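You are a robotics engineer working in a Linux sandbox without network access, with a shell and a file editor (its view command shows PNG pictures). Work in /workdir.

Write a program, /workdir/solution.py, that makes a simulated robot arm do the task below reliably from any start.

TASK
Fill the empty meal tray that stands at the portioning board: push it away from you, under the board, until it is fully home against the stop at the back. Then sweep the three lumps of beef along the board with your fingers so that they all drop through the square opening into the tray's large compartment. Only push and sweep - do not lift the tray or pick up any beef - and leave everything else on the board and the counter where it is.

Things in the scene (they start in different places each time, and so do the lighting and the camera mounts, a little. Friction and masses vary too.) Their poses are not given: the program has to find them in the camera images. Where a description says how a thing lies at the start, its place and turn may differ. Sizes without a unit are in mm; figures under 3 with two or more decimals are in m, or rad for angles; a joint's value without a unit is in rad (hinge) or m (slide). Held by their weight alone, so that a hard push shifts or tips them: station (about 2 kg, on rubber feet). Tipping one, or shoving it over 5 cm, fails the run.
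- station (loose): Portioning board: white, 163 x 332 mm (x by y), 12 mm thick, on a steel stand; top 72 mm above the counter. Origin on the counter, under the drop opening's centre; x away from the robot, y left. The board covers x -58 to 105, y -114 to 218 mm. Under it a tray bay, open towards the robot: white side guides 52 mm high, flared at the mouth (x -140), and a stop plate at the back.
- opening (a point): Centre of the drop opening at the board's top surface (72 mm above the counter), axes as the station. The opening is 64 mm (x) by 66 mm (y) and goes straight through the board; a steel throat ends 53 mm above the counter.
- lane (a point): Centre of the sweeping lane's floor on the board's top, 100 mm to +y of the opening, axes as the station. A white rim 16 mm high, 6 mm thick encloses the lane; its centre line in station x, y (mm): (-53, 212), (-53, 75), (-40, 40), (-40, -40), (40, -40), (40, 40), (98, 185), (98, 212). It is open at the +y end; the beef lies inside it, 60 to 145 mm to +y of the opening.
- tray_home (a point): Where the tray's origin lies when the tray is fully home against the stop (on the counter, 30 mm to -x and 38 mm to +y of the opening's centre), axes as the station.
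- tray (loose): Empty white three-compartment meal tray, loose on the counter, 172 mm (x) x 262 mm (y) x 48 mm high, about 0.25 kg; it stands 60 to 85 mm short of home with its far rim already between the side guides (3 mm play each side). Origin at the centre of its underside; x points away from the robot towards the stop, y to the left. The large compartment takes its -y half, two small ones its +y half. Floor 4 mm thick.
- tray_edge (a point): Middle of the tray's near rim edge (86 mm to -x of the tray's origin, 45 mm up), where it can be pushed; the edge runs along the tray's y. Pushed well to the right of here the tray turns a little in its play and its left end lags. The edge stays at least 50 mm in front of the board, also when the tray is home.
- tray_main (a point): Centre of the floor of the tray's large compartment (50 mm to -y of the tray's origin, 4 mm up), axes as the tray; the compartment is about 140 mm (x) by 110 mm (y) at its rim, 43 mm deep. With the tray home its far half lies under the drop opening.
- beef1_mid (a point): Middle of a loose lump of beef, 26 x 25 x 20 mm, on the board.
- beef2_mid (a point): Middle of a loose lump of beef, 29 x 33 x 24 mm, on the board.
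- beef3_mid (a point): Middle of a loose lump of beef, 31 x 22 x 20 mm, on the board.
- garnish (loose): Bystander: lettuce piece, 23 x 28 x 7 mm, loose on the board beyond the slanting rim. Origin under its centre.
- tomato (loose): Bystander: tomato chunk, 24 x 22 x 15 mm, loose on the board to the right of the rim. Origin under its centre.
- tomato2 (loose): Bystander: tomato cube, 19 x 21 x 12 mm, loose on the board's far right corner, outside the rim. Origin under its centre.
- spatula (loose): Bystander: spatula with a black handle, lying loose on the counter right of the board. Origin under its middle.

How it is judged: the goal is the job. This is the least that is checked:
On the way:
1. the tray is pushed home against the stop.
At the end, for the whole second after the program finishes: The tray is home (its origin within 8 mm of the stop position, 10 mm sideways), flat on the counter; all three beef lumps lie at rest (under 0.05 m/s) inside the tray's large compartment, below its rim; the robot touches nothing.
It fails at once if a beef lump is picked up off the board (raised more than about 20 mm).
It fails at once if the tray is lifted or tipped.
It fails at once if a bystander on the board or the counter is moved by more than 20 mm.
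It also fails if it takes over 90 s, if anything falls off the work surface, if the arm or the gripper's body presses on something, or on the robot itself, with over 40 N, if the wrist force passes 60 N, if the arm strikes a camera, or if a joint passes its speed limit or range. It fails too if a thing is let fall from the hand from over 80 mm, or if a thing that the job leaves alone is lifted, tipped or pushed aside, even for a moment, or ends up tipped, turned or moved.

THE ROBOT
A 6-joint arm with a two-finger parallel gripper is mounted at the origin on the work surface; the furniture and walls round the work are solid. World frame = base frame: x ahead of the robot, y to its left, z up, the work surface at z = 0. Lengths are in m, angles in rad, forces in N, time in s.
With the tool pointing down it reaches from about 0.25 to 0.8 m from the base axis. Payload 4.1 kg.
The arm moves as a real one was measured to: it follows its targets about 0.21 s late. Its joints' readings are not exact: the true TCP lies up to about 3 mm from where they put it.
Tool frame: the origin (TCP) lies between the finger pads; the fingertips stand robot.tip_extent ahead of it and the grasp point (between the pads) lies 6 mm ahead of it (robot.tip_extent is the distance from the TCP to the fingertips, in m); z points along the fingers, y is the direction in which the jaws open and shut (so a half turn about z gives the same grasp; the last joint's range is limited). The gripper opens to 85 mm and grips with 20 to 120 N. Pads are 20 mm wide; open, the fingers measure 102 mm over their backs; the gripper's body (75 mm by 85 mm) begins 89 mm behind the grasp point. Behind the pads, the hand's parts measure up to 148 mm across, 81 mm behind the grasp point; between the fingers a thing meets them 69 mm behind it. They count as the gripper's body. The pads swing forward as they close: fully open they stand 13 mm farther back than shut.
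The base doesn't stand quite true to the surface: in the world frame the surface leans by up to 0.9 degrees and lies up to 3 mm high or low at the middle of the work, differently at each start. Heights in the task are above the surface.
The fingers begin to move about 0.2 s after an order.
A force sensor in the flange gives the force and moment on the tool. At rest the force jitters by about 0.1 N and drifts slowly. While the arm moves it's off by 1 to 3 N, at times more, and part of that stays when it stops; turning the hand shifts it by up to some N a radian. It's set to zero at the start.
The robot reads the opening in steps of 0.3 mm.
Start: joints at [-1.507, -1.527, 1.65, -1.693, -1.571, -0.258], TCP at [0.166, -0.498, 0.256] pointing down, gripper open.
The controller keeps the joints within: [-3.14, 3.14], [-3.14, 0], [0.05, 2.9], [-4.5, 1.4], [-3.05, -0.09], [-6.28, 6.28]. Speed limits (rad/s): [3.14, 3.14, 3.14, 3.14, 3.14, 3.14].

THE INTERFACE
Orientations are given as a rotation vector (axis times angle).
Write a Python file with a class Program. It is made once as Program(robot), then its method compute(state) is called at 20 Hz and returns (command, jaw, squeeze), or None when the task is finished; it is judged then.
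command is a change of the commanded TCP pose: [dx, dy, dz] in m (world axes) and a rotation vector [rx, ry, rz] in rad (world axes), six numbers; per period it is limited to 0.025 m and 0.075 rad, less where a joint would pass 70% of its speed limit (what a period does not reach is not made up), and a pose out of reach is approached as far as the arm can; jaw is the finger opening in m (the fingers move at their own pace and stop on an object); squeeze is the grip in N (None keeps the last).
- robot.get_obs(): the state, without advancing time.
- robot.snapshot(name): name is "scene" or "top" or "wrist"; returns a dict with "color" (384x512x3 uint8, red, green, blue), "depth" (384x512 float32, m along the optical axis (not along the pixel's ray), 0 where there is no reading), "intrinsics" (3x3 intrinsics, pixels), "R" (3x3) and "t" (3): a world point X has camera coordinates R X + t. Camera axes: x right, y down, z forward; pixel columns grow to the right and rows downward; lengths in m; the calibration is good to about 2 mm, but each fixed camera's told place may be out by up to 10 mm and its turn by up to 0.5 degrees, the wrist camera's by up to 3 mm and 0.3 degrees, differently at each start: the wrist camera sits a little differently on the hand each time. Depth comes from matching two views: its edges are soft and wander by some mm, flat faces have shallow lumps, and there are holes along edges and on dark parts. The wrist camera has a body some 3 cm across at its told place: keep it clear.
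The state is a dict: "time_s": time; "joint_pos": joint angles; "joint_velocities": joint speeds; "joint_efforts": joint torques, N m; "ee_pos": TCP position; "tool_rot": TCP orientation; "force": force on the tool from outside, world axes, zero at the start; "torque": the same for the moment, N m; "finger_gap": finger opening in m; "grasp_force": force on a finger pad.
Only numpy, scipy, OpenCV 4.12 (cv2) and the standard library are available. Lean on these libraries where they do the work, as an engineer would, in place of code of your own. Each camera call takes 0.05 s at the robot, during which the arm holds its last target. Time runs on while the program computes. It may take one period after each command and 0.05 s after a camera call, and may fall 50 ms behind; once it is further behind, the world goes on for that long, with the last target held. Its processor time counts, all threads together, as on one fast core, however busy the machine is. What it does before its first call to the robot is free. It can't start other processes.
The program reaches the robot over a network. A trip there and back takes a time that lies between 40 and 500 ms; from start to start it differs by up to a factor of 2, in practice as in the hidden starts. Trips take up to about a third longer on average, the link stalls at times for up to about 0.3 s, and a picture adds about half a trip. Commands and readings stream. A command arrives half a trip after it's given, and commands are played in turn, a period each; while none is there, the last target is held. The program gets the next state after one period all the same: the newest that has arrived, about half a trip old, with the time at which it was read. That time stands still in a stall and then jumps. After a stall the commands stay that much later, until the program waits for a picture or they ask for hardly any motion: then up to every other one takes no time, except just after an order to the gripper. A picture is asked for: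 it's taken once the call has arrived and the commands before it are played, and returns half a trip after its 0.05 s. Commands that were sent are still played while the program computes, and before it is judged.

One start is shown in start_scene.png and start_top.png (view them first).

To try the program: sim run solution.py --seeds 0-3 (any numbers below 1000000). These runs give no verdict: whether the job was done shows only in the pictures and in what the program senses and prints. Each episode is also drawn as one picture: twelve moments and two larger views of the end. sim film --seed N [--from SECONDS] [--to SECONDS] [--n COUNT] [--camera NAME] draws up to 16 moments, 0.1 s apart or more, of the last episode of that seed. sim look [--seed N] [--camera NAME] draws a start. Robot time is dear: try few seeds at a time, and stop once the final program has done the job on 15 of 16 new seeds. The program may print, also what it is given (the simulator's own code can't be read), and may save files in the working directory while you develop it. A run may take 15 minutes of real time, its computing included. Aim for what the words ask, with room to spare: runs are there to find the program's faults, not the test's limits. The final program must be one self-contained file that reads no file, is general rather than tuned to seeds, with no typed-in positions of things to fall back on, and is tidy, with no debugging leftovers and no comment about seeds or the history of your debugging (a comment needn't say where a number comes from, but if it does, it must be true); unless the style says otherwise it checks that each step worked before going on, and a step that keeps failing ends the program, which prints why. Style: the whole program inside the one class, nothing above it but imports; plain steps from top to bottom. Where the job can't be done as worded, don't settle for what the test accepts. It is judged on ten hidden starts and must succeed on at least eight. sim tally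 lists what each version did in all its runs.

View /workdir/start_scene.png

View /workdir/start_top.png

```bash
cd /workdir; ls -la; sim --help; sim run --help; python3 -V; nproc; python3 -c "import matplotlib"
```

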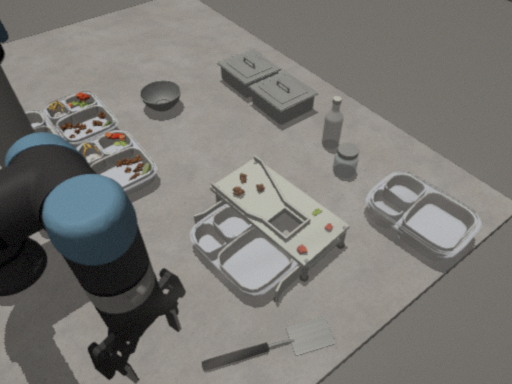

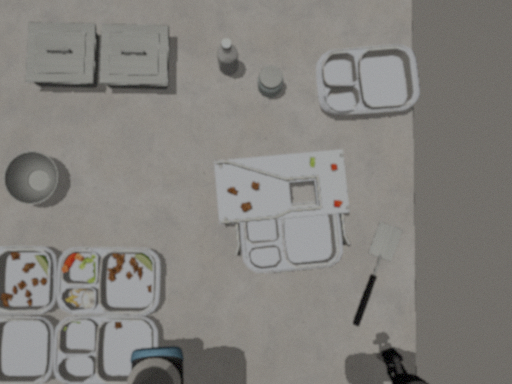

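```text
total 588
drwxr-xr-x  3 agent agent   4096 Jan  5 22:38 .
drwxr-xr-x 23 root  root    4096 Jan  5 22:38 ..
drwxr-xr-x  2 agent agent   4096 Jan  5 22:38 pics
-rw-r--r--  1 agent agent 301303 Jan  1  1970 start_scene.png
-rw-r--r--  1 agent agent 283263 Jan  1  1970 start_top.png
usage: sim [-h] {run,look,film,tally} ...

positional arguments:
  {run,look,film,tally}

options:
  -h, --help            show this help message and exit
usage: sim run [-h] [--seeds SEEDS] [--film] program

positional arguments:
  program

options:
  -h, --help     show this help message and exit
  --seeds SEEDS
  --film
Python 3.13.15
4
Traceback (most recent call last):
  File "<string>", line 1, in <module>
    import matplotlib
ModuleNotFoundError: No module named 'matplotlib'
```

```bash
cd /workdir; sim look --help; sim film --help; for s in 1 2 3 4 5 6; do sim look --seed $s --camera top; done; ls pics; sim tally
```

```text
usage: sim look [-h] [--seed SEED] [--camera CAMERA]

options:
  -h, --help       show this help message and exit
  --seed SEED
  --camera CAMERA
usage: sim film [-h] [--seed SEED] [--from START] [--to STOP] [--n N]
                [--camera CAMERA]

options:
  -h, --help       show this help message and exit
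  --seed SEED
  --from START
  --to STOP
  --n N
  --camera CAMERA
picture: /workdir/pics/look_1.png
picture: /workdir/pics/look_2.png
picture: /workdir/pics/look_3.png
picture: /workdir/pics/look_4.png
picture: /workdir/pics/look_5.png
picture: /workdir/pics/look_6.png
look_1.png
look_2.png
look_3.png
look_4.png
look_5.png
look_6.png
no runs yet
```

```bash
cd /workdir; python3 -c "
import cv2,numpy as np
im=[cv2.imread(f'pics/look_{i}.png') for i in range(1,7)]
print(im[0].shape)
cv2.imwrite('m.png',np.vstack([np.hstack(im[:3]),np.hstack(im[3:])]))"
```

View /workdir/m.png

```text
(384, 512, 3)
```

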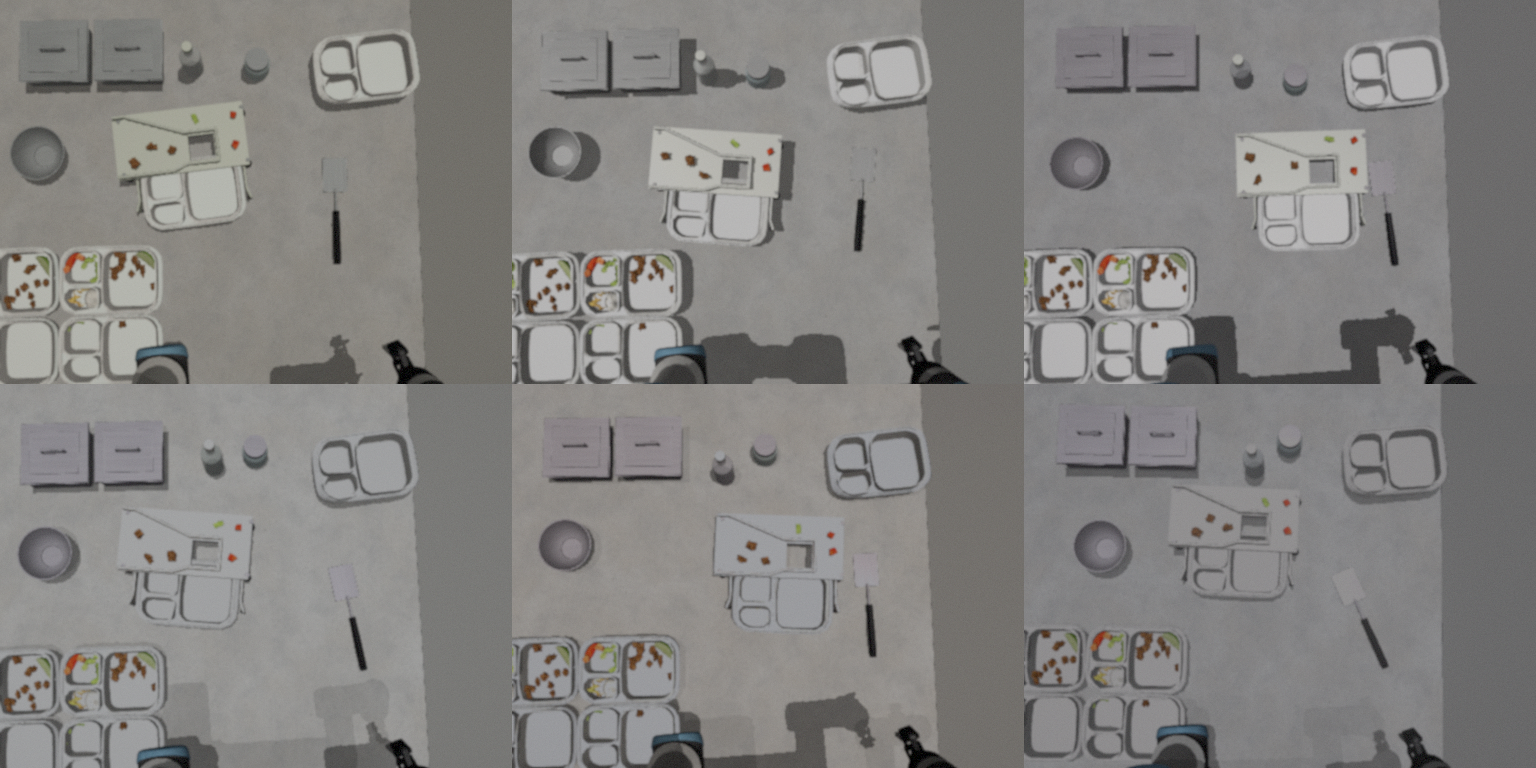

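```bash
cd /workdir; mkdir -p d; cat > probe.py <<'E'
import numpy as np, pickle, time
class Program:
    def __init__(s, robot):
        s.r=robot
    def compute(s, st):
        print(st, s.r.tip_extent, [a for a in dir(s.r) if not a.startswith('_')])
        d={}
        for n in ('top','scene','wrist'):
            d[n]=s.r.snapshot(n); print(n, s.r.get_obs()['time_s'], d[n].keys(), d[n]['intrinsics'], d[n]['R'], -d[n]['R'].T@d[n]['t'])
        d['st']=st
        pickle.dump(d,open('d/p0.pkl','wb'))
        return None
E
sim run probe.py --seeds 0; ls d pics
```

```text
seed 0: ran (2.0 s)
  peaks (forces smoothed over 0.04 s; joint_speed as a share of its limit): {'wrist_N': 0.03, 'joint_speed': 0.0}
  printed:
    {'time_s': 0.0, 'joint_pos': array([-1.507104, -1.527108,  1.649616, -1.6932  , -1.5708  , -0.25812 ]), 'joint_velocities': array([ 0.00158767, -0.00102701, -0.00321906, -0.00190839, -0.00270734,
           -0.00046614]), 'joint_efforts': array([-1.26512784e-01, -2.45907975e+01, -2.29873666e+01, -2.53812652e+00,
           -6.82602260e-03,  4.22137615e-03]), 'ee_pos': array([ 0.16603525, -0.49803595,  0.25615494]), 'tool_rot': array([-2.54858574e+00,  1.83679707e+00,  1.08537545e-04]), 'force': array([0., 0., 0.]), 'torque': array([-3.60222632e-05, -5.06844752e-04,  3.06595662e-04]), 'grasp_force': 0.0, 'finger_gap': 0.08528} 0.025 ['Unreachable', 'get_obs', 'snapshot', 'tip_extent']
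    top 0.175 dict_keys(['color', 'depth', 'intrinsics', 'R', 't']) [[525.97658839   0.         257.20494262]
     [  0.         525.97658839 198.14872595]
     [  0.           0.           1.        ]] [[-1.77954742e-04 -9.99976412e-01 -6.86609064e-03]
     [-9.95266003e-01  8.44411307e-04 -9.71847182e-02]
     [ 9.71882236e-02  6.81629211e-03 -9.95242678e-01]] [ 0.44348523 -0.19953203  1.39115859]
    scene 0.4 dict_keys(['color', 'depth', 'intrinsics', 'R', 't']) [[416.74770769   0.         258.09225401]
     [  0.         416.74770769 192.74822603]
     [  0.           0.           1.        ]] [[ 0.8120405  -0.58274547 -0.03159024]
     [-0.44427956 -0.58217841 -0.68094344]
     [ 0.37842555  0.56698855 -0.73165435]] [ 0.15164582 -0.80471734  0.83630593]
    wrist 0.6417 dict_keys(['color', 'depth', 'intrinsics', 'R', 't']) [[408.1305447    0.         268.22099982]
     [  0.         408.1305447  191.18622434]
     [  0.           0.           1.        ]] [[-9.48968910e-01 -3.15368345e-01  9.02379727e-04]
     [-3.03060359e-01  9.12717328e-01  2.74046524e-01]
     [-8.72492161e-02  2.59788155e-01 -9.61716012e-01]] [ 0.21655778 -0.56769475  0.42061543]
1 run
d:
p0.pkl

pics:
look_1.png
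look_2.png
look_3.png
look_4.png
look_5.png
look_6.png
```

```bash
cd /workdir; cat > v0.py <<'E'
import numpy as np,pickle,cv2
from scipy.spatial.transform import Rotation as Ro
np.set_printoptions(precision=4,suppress=True)
d=pickle.load(open('d/p0.pkl','rb'));st=d['st']
T=Ro.from_rotvec(st['tool_rot']).as_matrix();print(T)
w=d['wrist'];print(T.T@(-w['R'].T@w['t']-st['ee_pos']));print(T.T@w['R'].T)
def cloud(s):
    v,u=np.indices(s['depth'].shape);K=s['intrinsics']
    P=np.stack([(u-K[0,2])/K[0,0],(v-K[1,2])/K[1,1],np.ones(u.shape)],-1)*s['depth'][...,None]
    return (P-s['t'])@s['R']
rows=[]
for n in ('top','scene','wrist'):
    P=cloud(d[n]);h=cv2.applyColorMap(np.clip((P[...,2]+.02)/.13*255,0,255).astype('u1'),cv2.COLORMAP_TURBO);h[d[n]['depth']==0]=0
    rows.append(np.vstack([d[n]['color'][...,::-1],h]))
cv2.imwrite('m.png',np.hstack(rows))
E
python3 v0.py
```

View /workdir/m.png

```text
[[ 0.3163 -0.9487 -0.    ]
 [-0.9487 -0.3163  0.0001]
 [-0.0001 -0.     -1.    ]]
[ 0.082  -0.0259 -0.1645]
[[-0.001  -0.9617 -0.2739]
 [ 1.     -0.0012  0.0006]
 [-0.0009 -0.2739  0.9617]]
```

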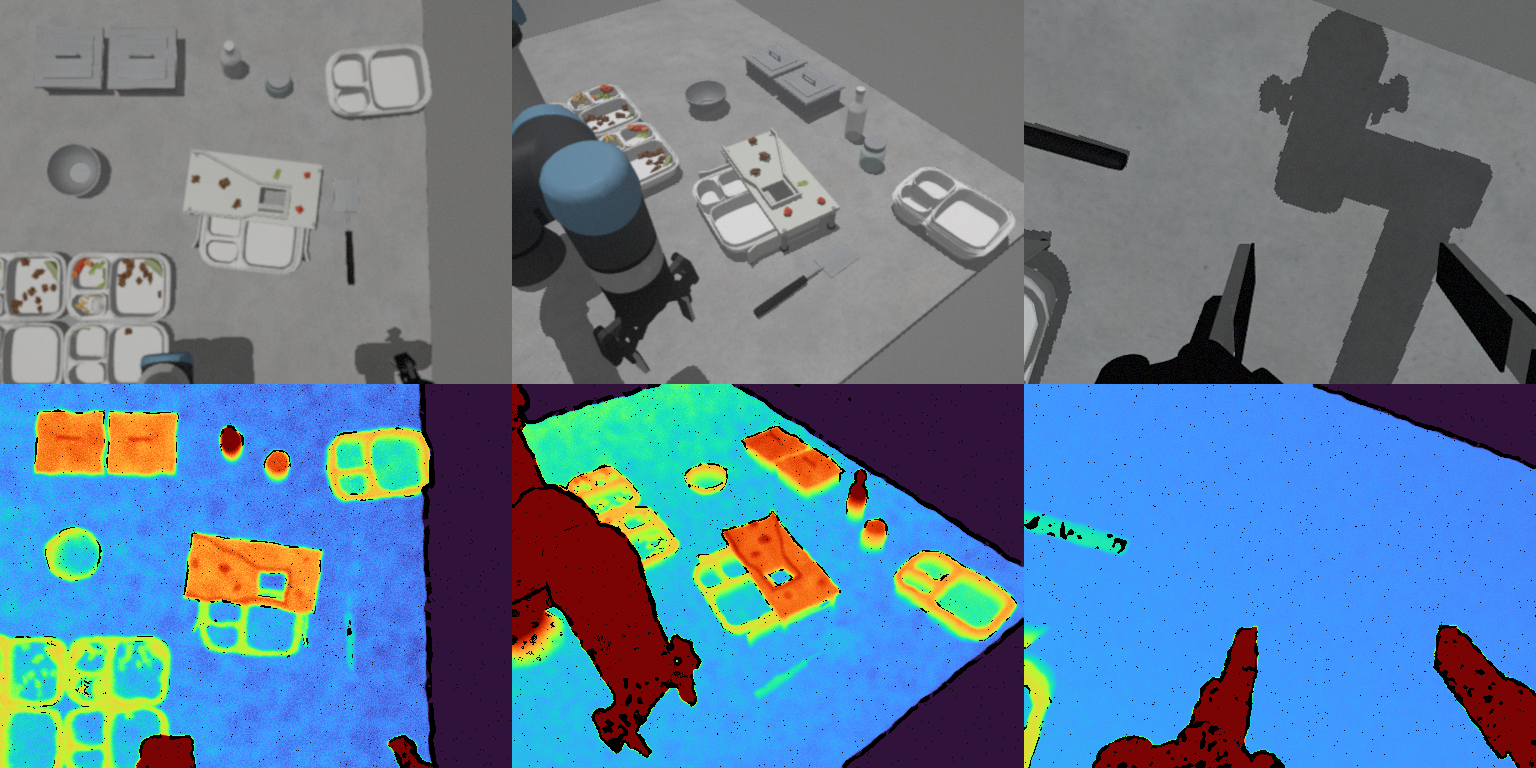

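```bash
cd /workdir; cat > probe.py <<'E'
import numpy as np, pickle, time, cv2
from scipy.spatial.transform import Rotation as Ro
def cloud(s):
    v,u=np.indices(s['depth'].shape);K=s['intrinsics']
    P=np.stack([(u-K[0,2])/K[0,0],(v-K[1,2])/K[1,1],np.ones(u.shape)],-1)*s['depth'][...,None]
    return (P-s['t'])@s['R']
class Program:
    def __init__(s, robot):
        s.r=robot; s.g=s.run(); s.jaw=0.0; s.log=[]
    def compute(s, st):
        s.st=st
        c=next(s.g,None)
        s.log.append((st,s.p.copy()))
        return None if c is None else (c,s.jaw,20)
    def move(s,p,R,v=.3):
        dp=p-s.p; dr=(R*s.R.inv()).as_rotvec()
        n=int(max(np.linalg.norm(dp)/v,np.linalg.norm(dr)/.8,.5)*20)
        for k in np.diff((1-np.cos(np.linspace(0,np.pi,n+1)))/2):
            s.p=s.p+dp*k
            yield np.r_[dp,dr]*k
        s.R=R
        for i in range(20): yield np.zeros(6)
        print(s.st['time_s'],(s.st['ee_pos']-p)*1e3,(Ro.from_rotvec(s.st['tool_rot'])*R.inv()).as_rotvec(),s.st['force'],s.st['joint_pos'])
    def run(s):
        np.set_printoptions(precision=3,suppress=True)
        s.p=s.st['ee_pos'].copy(); s.R=Ro.from_rotvec(s.st['tool_rot'])
        top=s.r.snapshot('top'); P=cloud(top)
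        m=((P[...,2]>.058)&(P[...,2]<.12)).astype('u1')
        m=cv2.morphologyEx(cv2.medianBlur(m,3),cv2.MORPH_OPEN,np.ones((7,7)))
        n,l=cv2.connectedComponents(m);best=None
        for i in range(1,n):
            r=cv2.minAreaRect(P[(l==i)&(top['depth']>0)][:,:2].astype('f4'));e=abs(min(r[1])-.163)+abs(max(r[1])-.332);print(r,e)
            if best is None or e<best[0]:best=(e,r)
        r=best[1];yaw=np.radians((r[2]+45)%90-45);Z=Ro.from_euler('z',yaw);o=np.r_[r[0],0]-Z.apply([.0235,.052,0])
        A=Z*Ro.from_euler('x',np.pi);B=Ro.from_euler('z',-np.pi/2)*A
        d=dict(top=top,o=o,yaw=yaw,v=[])
        for p,R,j in (((-.07,.03,.24),A,0),((-.05,.03,.17),A,0),((-.03,.1,.24),B,0),((-.02,.12,.17),B,.012)):
            s.jaw=j
            yield from s.move(o+Z.apply(p),R)
            d['v'].append((s.r.snapshot('wrist'),s.st,s.r.snapshot('scene')))
        d['log']=s.log
        pickle.dump(d,open('d/p1_%d.pkl'%(o[0]*1e4),'wb'))
E
sim run probe.py --seeds 6; cat > v1.py <<'E'
import numpy as np,pickle,cv2,glob
from probe import cloud
d=pickle.load(open(glob.glob('d/p1_*')[0],'rb'))
rows=[]
for w,st,sc in d['v']:
    P=cloud(w);h=cv2.applyColorMap(np.clip((P[...,2]+.02)/.13*255,0,255).astype('u1'),cv2.COLORMAP_TURBO);h[w['depth']==0]=0
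    rows.append(np.vstack([w['color'][...,::-1],h]))
cv2.imwrite('m.png',np.hstack(rows))
E
python3 v1.py
```

View /workdir/m.png

```text
seed 6: ran (12.69 s)
  peaks (forces smoothed over 0.04 s; joint_speed as a share of its limit): {'wrist_N': 1.91, 'joint_speed': 0.42}
  printed:
    ((0.927142322063446, 0.2976652979850769), (0.15842768549919128, 0.17578987777233124), 0.3441692888736725) 0.1607824367284775
    ((0.9286893606185913, 0.10982418060302734), (0.17368528246879578, 0.16219325363636017), 89.54488372802734) 0.15912146389484408
    ((0.9641566276550293, -0.5961113572120667), (0.026510389521718025, 0.022788768634200096), 82.80039978027344) 0.4457008418440819
    ((0.9273813366889954, -0.22662213444709778), (0.07139626145362854, 0.055578675121068954), 1.4254753589630127) 0.3680250634253025
    ((0.9623941779136658, -0.5631875991821289), (0.022229459136724472, 0.020543046295642853), 79.87662506103516) 0.45222749456763267
    ((0.9458122253417969, -0.46160534024238586), (0.0658673569560051, 0.040813758969306946), 82.19823455810547) 0.38831888407468795
    ((0.8385839462280273, -0.4981945753097534), (0.09473686665296555, 0.062374621629714966), 2.421656608581543) 0.3378885117173195
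    ((0.843439519405365, -0.4058184027671814), (0.061303019523620605, 0.05367690697312355), 0.4695627689361572) 0.38002007350325584
    ((0.8367552161216736, -0.13555185496807098), (0.005640448071062565, 0.02074013277888298), 8.251601219177246) 0.46861941915005445
    ((0.7130715847015381, -0.08599160611629486), (0.33186089992523193, 0.16748547554016113), 88.82452392578125) 0.0046245756149292105
    ((0.24212060868740082, 0.42814913392066956), (0.01050543412566185, 0.018937109038233757), 88.38130950927734) 0.4655574568361044
    3.1417 [-0.053 -0.055 -0.002] [ 0.  0. -0.] [-5.179 -1.623 -0.035] [-0.385 -1.274  1.391 -1.688 -1.571 -0.364]
    5.2 [ 0.002 -0.002  0.009] [0. 0. 0.] [-6.277 -1.264  0.443] [-0.373 -1.194  1.465 -1.841 -1.571 -0.353]
    8.6917 [ 0.005  0.007 -0.002] [ 0. -0.  0.] [ 0.823 -1.163  0.082] [-0.26  -1.191  1.279 -1.658 -1.571  1.331]
    10.7667 [-0.001 -0.004  0.004] [-0.  0.  0.] [ 0.53  -1.132  0.641] [-0.227 -1.14   1.386 -1.817 -1.571  1.365]
seed 6 drawn, picture: /workdir/pics/film_2_6.png
1 run
```

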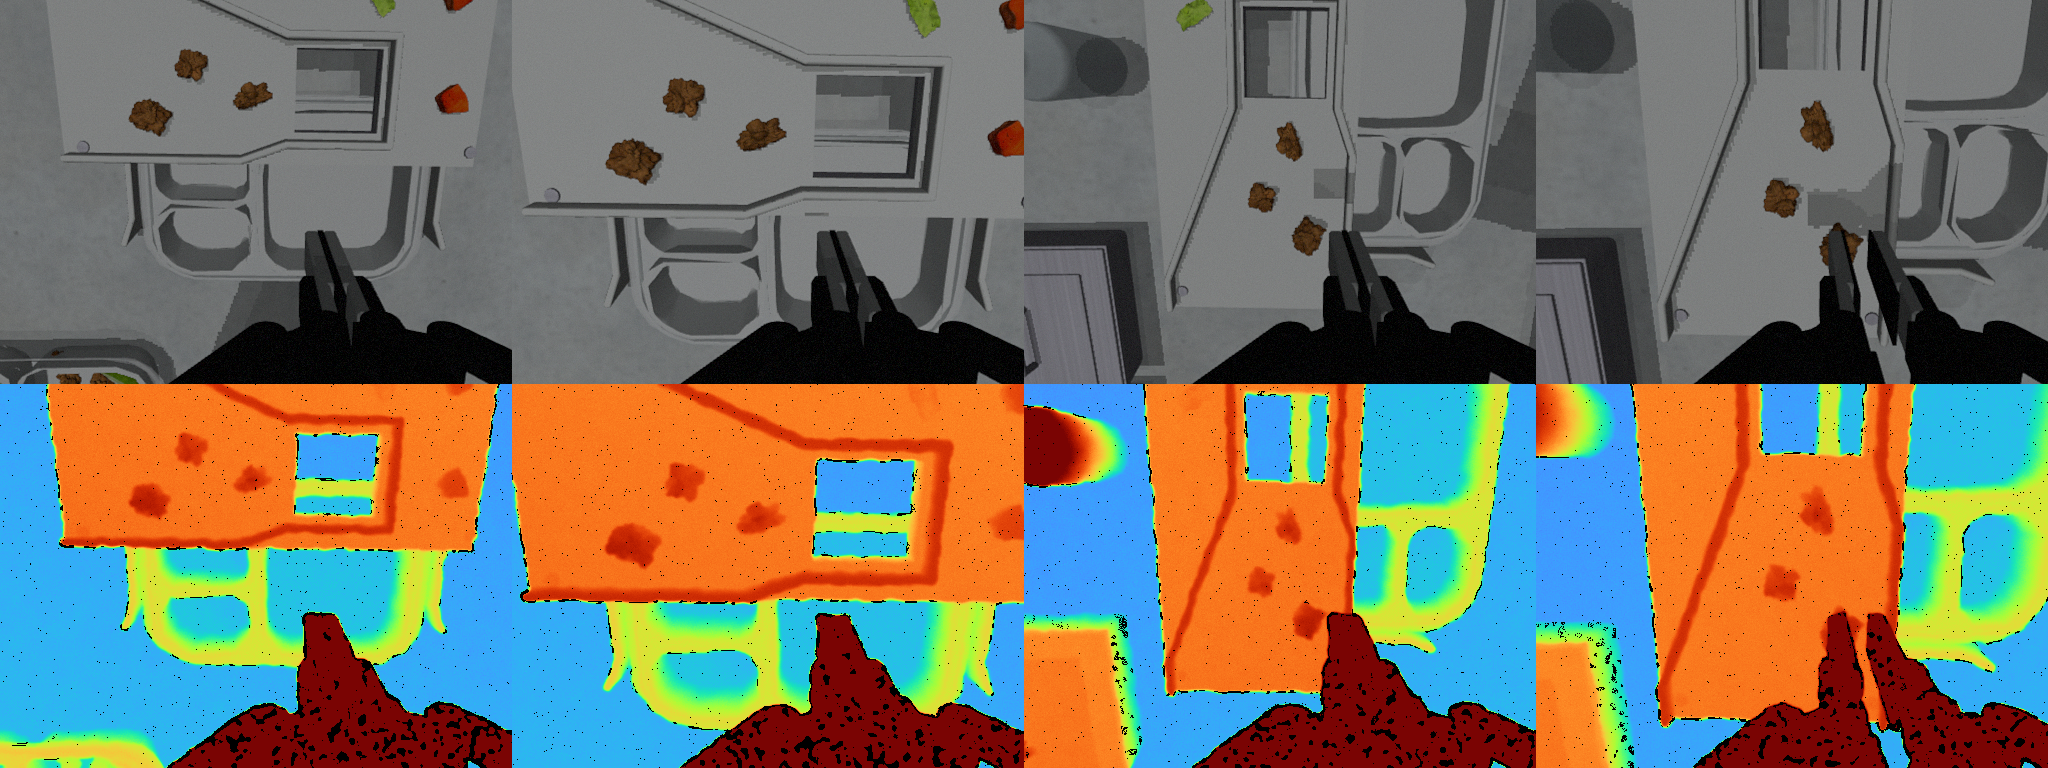

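```bash
cd /workdir; cat > v2.py <<'E'
import numpy as np,pickle,cv2,glob,time
from probe import cloud
from scipy.spatial.transform import Rotation as Ro
from scipy import ndimage,optimize
np.set_printoptions(precision=2,suppress=True,linewidth=160)
d=pickle.load(open(glob.glob('d/p1_*')[0],'rb'))
RIM=np.array([(-53, 212), (-53, 75), (-40, 40), (-40, -40), (40, -40), (40, 40), (98, 185), (98, 212)])/1e3
def rimd(p):
    a=RIM[:-1];e=np.diff(RIM,axis=0);q=p[:,None,:2]-a
    t=np.clip((q*e).sum(-1)/(e*e).sum(-1),0,1)
    return np.linalg.norm(q-t[...,None]*e,axis=-1).min(1)
ims=[]
for w,st,sc in d['v']:
    t0=time.time()
    P=cloud(w)[w['depth']>0];C=w['color'][w['depth']>0]
    sat=cv2.cvtColor(w['color'],cv2.COLOR_RGB2HSV)[...,1][w['depth']>0]
    R=Ro.from_euler('z',d['yaw']);o=d['o'].copy()
    for tol in(.02,.008,.005):
        Q=R.inv().apply(P-o)
        on=(abs(Q[:,0]-.0235)<.075)&(abs(Q[:,1]-.052)<.16)&(abs(Q[:,2]-.072)<tol)&(sat<80)
        q=Q[on][::15];A=np.c_[q[:,:2],np.ones(len(q))]
        c=optimize.least_squares(lambda c:A@c-q[:,2]+.072,np.zeros(3),loss='cauchy',f_scale=.001).x
        o=o+R.apply([0,0,c[2]]);R=R*Ro.from_rotvec([c[1],-c[0],0])
        Q=R.inv().apply(P-o)
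        q=Q[(abs(Q[:,2]-.088)<.005)&(sat<80)];q=q[rimd(q)<tol+.003]
        f=lambda c:rimd(Ro.from_euler('z',-c[2]).apply(q-[c[0],c[1],0]))
        r=optimize.least_squares(f,np.zeros(3),loss='soft_l1',f_scale=.004);c=r.x
        o=o+R.apply([c[0],c[1],0]);R=R*Ro.from_euler('z',c[2])
    print(o*1e3,np.degrees(R.as_rotvec()),len(q),np.sqrt(np.mean(r.fun**2))*1e3,np.percentile(q[:,2],[50,90])*1e3,time.time()-t0)
    Q=R.inv().apply(P-o)*1e3
    print(' counter',np.median(Q[(Q[:,2]<8)&(Q[:,1]>200),2]), 'tray', np.percentile(Q[(Q[:,2]>40)&(Q[:,2]<55)&(abs(Q[:,1]-38)<80)&(Q[:,0]>-230)&(Q[:,0]<-70)],[.5,50,90],axis=0).T)
    im=np.zeros((760,800,3),'u1');im2=im.copy();k=np.argsort(Q[:,2]);k=k[Q[k,2]<110]
    u=((250-Q[k,1])*2).astype(int);v=((130-Q[k,0])*2).astype(int);ok=(u>=0)&(u<799)&(v>=0)&(v<759)
    for a in(0,1):
      for b in(0,1):
        im[v[ok]+a,u[ok]+b]=cv2.applyColorMap(np.clip(Q[k[ok],2]*2.55,0,255).astype('u1'),cv2.COLORMAP_TURBO)[:,0]
    for pl in (RIM*1e3,np.array([(-32,-33),(32,-33),(32,33),(-32,33),(-32,-33)]),np.array([(-58,-114),(105,-114),(105,218),(-58,218),(-58,-114)])):
        cv2.polylines(im,[np.c_[(250-pl[:,1])*2,(130-pl[:,0])*2].round().astype('i4')],False,(255,255,255))
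    ims.append(im)
    T=Ro.from_rotvec(st['tool_rot']).inv().apply(P-st['ee_pos'])*1e3
    print(' cam',Ro.from_rotvec(st['tool_rot']).inv().apply(-w['R'].T@w['t']-st['ee_pos'])*1e3, st['finger_gap'])
    if len(ims)>2:
      for z in range(30,-60,-5):
        s=T[(abs(T[:,2]-z)<2.5)&(abs(T[:,0])<40)]
        if len(s):print('  ',z,len(s),np.percentile(s[:,0],[2,50,98]),np.percentile(s[:,1],[1,99]))
cv2.imwrite('m.png',np.vstack([np.hstack(ims[:2]),np.hstack(ims[2:])]))
print(d['o'],np.degrees(d['yaw']))
for st,p in d['log'][60:100:2]:print(st['time_s'],st['ee_pos']*1e3,p*1e3,st['force'])
E
python3 v2.py
```

View /workdir/m.png

```text
[ 687.31 -134.12    7.28] [ 0.29  0.69 -2.44] 4523 1.66839976232162 [86.81 88.21] 0.23031353950500488
 counter 0.3488351929573685 tray [[-177.27 -149.64  -94.32]
 [ -39.34   63.48  103.42]
 [  40.31   46.84   48.64]]
 cam [  82.08  -25.96 -164.47] 0.0
[ 687.8  -133.97    6.96] [ 0.29  0.69 -2.41] 8144 1.7551338855893557 [86.98 88.23] 0.24793672561645508
 counter 0.2879876769332268 tray [[-175.38 -113.37  -87.66]
 [  23.45   67.56  107.87]
 [  40.12   47.     48.86]]
 cam [  82.04  -25.9  -164.46] 0.0
[ 688.81 -133.47    7.01] [ 0.41  0.45 -2.01] 3710 1.6992113105586344 [86.86 88.18] 0.16320323944091797
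 counter 0.5594695746961544 tray [[-176.5  -161.88  -97.81]
 [ -40.76   58.51   97.67]
 [  40.2    47.32   49.37]]
 cam [  82.05  -25.9  -164.47] 0.0
   30 7 [-8.08  4.17  5.42] [-1.94 14.74]
   25 38 [-14.74   6.1    7.8 ] [-7.1  13.42]
   20 48 [-11.79   7.53   9.72] [-7.65 15.53]
   15 114 [-12.84   9.2   10.19] [-7.74 18.03]
   10 147 [-3.98  9.31 10.37] [-7.93 12.25]
   5 170 [-14.67   9.36  10.25] [-10.72  10.98]
   0 175 [-9.11  9.39 10.42] [-11.43   8.1 ]
   -5 180 [-18.84   9.52  10.55] [-11.2   56.64]
   -10 199 [-9.96  9.61 10.8 ] [-8.63 23.09]
   -15 254 [-12.33   9.56  10.88] [-13.18  16.11]
   -20 283 [-15.25   9.5   10.7 ] [-26.02  29.86]
   -25 404 [-12.06   9.17  10.46] [-21.79  47.13]
   -30 453 [-8.12  9.02 10.19] [-13.8   48.54]
   -35 597 [-9.52  7.61 10.16] [-30.66  49.71]
   -40 746 [-4.1   7.16 10.25] [-29.11  39.42]
   -45 521 [-10.65   7.44  10.09] [-44.81  44.16]
   -50 352 [-11.17   8.61  10.85] [-51.45  46.01]
   -55 493 [-4.39  9.81 13.18] [-47.26  40.52]
[ 688.95 -132.61    6.61] [ 0.43  0.53 -2.06] 5840 1.8219237448417571 [87.03 88.26] 0.20794248580932617
 counter 0.4941828096236408 tray [[-167.78 -117.53  -88.63]
 [  41.61   64.68  105.27]
 [  40.15   46.86   48.86]]
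 cam [  82.04  -25.9  -164.46] 0.011959999999999998
   30 51 [-27.72  -4.6    6.21] [-18.04  29.92]
   25 61 [-36.14   1.17   8.33] [-15.55  19.72]
   20 76 [-30.7    7.33   9.36] [-14.6   23.69]
   15 170 [-24.1    8.76   9.85] [-17.51  18.11]
   10 185 [-21.51   9.     9.95] [-14.13  31.2 ]
   5 238 [-16.12   8.81  10.08] [-16.17  22.34]
   0 245 [-17.24   8.98  10.14] [-18.56  25.77]
   -5 261 [-19.74   7.98  10.19] [-18.91  33.15]
   -10 307 [-22.43   8.67  10.06] [-19.2   27.39]
   -15 313 [-20.11   8.79  10.2 ] [-19.08  40.39]
   -20 364 [-15.87   8.36  10.13] [-26.58  50.03]
   -25 501 [-16.81   6.87  10.31] [-31.45  45.42]
   -30 606 [-17.08   7.11  10.34] [-22.73  50.59]
   -35 776 [-10.75   6.91  10.14] [-19.87  22.55]
   -40 969 [-8.67  6.32 10.2 ] [-34.6   37.43]
   -45 475 [-10.07   8.    10.32] [-40.59  44.3 ]
   -50 365 [-9.68  8.03 10.87] [-45.38  43.83]
   -55 674 [-9.65  8.44 13.09] [-39.88  43.82]
[ 0.69 -0.14  0.  ] -1.17547607421875
3.7333 [ 619.15 -106.07  240.  ] [ 621.05 -106.11  233.32] [-5.31 -1.58  0.39]
3.85 [ 619.15 -106.08  240.01] [ 626.05 -106.21  215.82] [-5.79 -1.59 -0.21]
3.9417 [ 619.19 -106.09  239.93] [ 632.23 -106.34  194.18] [-5.79 -1.54 -0.1 ]
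4.0583 [ 620.11 -106.13  237.21] [ 637.23 -106.44  176.68] [-6.29 -1.31  1.65]
4.15 [ 622.22 -106.21  230.33] [ 639.14 -106.48  170.  ] [-5.54 -1.29  0.72]
4.2583 [ 626.72 -106.38  215.14] [ 639.14 -106.48  170.  ] [-6.55 -1.14  1.23]
4.35 [ 631.19 -106.47  199.23] [ 639.14 -106.48  170.  ] [-5.67  0.06  0.38]
4.45 [ 635.12 -106.48  184.41] [ 639.14 -106.48  170.  ] [-5.37 -0.13 -0.9 ]
4.5583 [ 637.49 -106.49  175.69] [ 639.14 -106.48  170.  ] [-5.99 -1.33  0.02]
4.65 [ 638.37 -106.47  172.42] [ 639.14 -106.48  170.  ] [-6.05 -1.25  0.35]
4.75 [ 638.83 -106.47  170.95] [ 639.14 -106.48  170.  ] [-6.32 -1.65  0.45]
4.825 [ 638.98 -106.48  170.47] [ 639.14 -106.48  170.  ] [-6.15 -0.94  0.28]
4.9583 [ 639.1  -106.48  170.13] [ 639.14 -106.48  170.  ] [-6.11 -0.98  0.08]
5.0583 [ 639.13 -106.48  170.06] [ 639.14 -106.48  170.  ] [-6.11 -1.17  0.47]
5.1583 [ 639.13 -106.48  170.02] [ 639.14 -106.48  170.  ] [-6.21 -1.29  0.13]
5.8083 [ 639.14 -106.47  170.  ] [ 639.27 -106.03  170.45] [-6.45 -1.58  0.18]
5.9083 [ 639.14 -106.49  170.  ] [ 639.69 -104.69  171.8 ] [-6.25 -1.32  0.56]
6.0 [ 639.14 -106.48  170.  ] [ 640.36 -102.49  174.01] [-6.19 -1.26  0.34]
6.1083 [ 639.19 -106.23  170.21] [641.28 -99.5  177.02] [-6.69 -1.18  0.74]
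6.175 [ 639.32 -105.82  170.63] [642.43 -95.79 180.75] [-5.62 -1.24  0.17]
```

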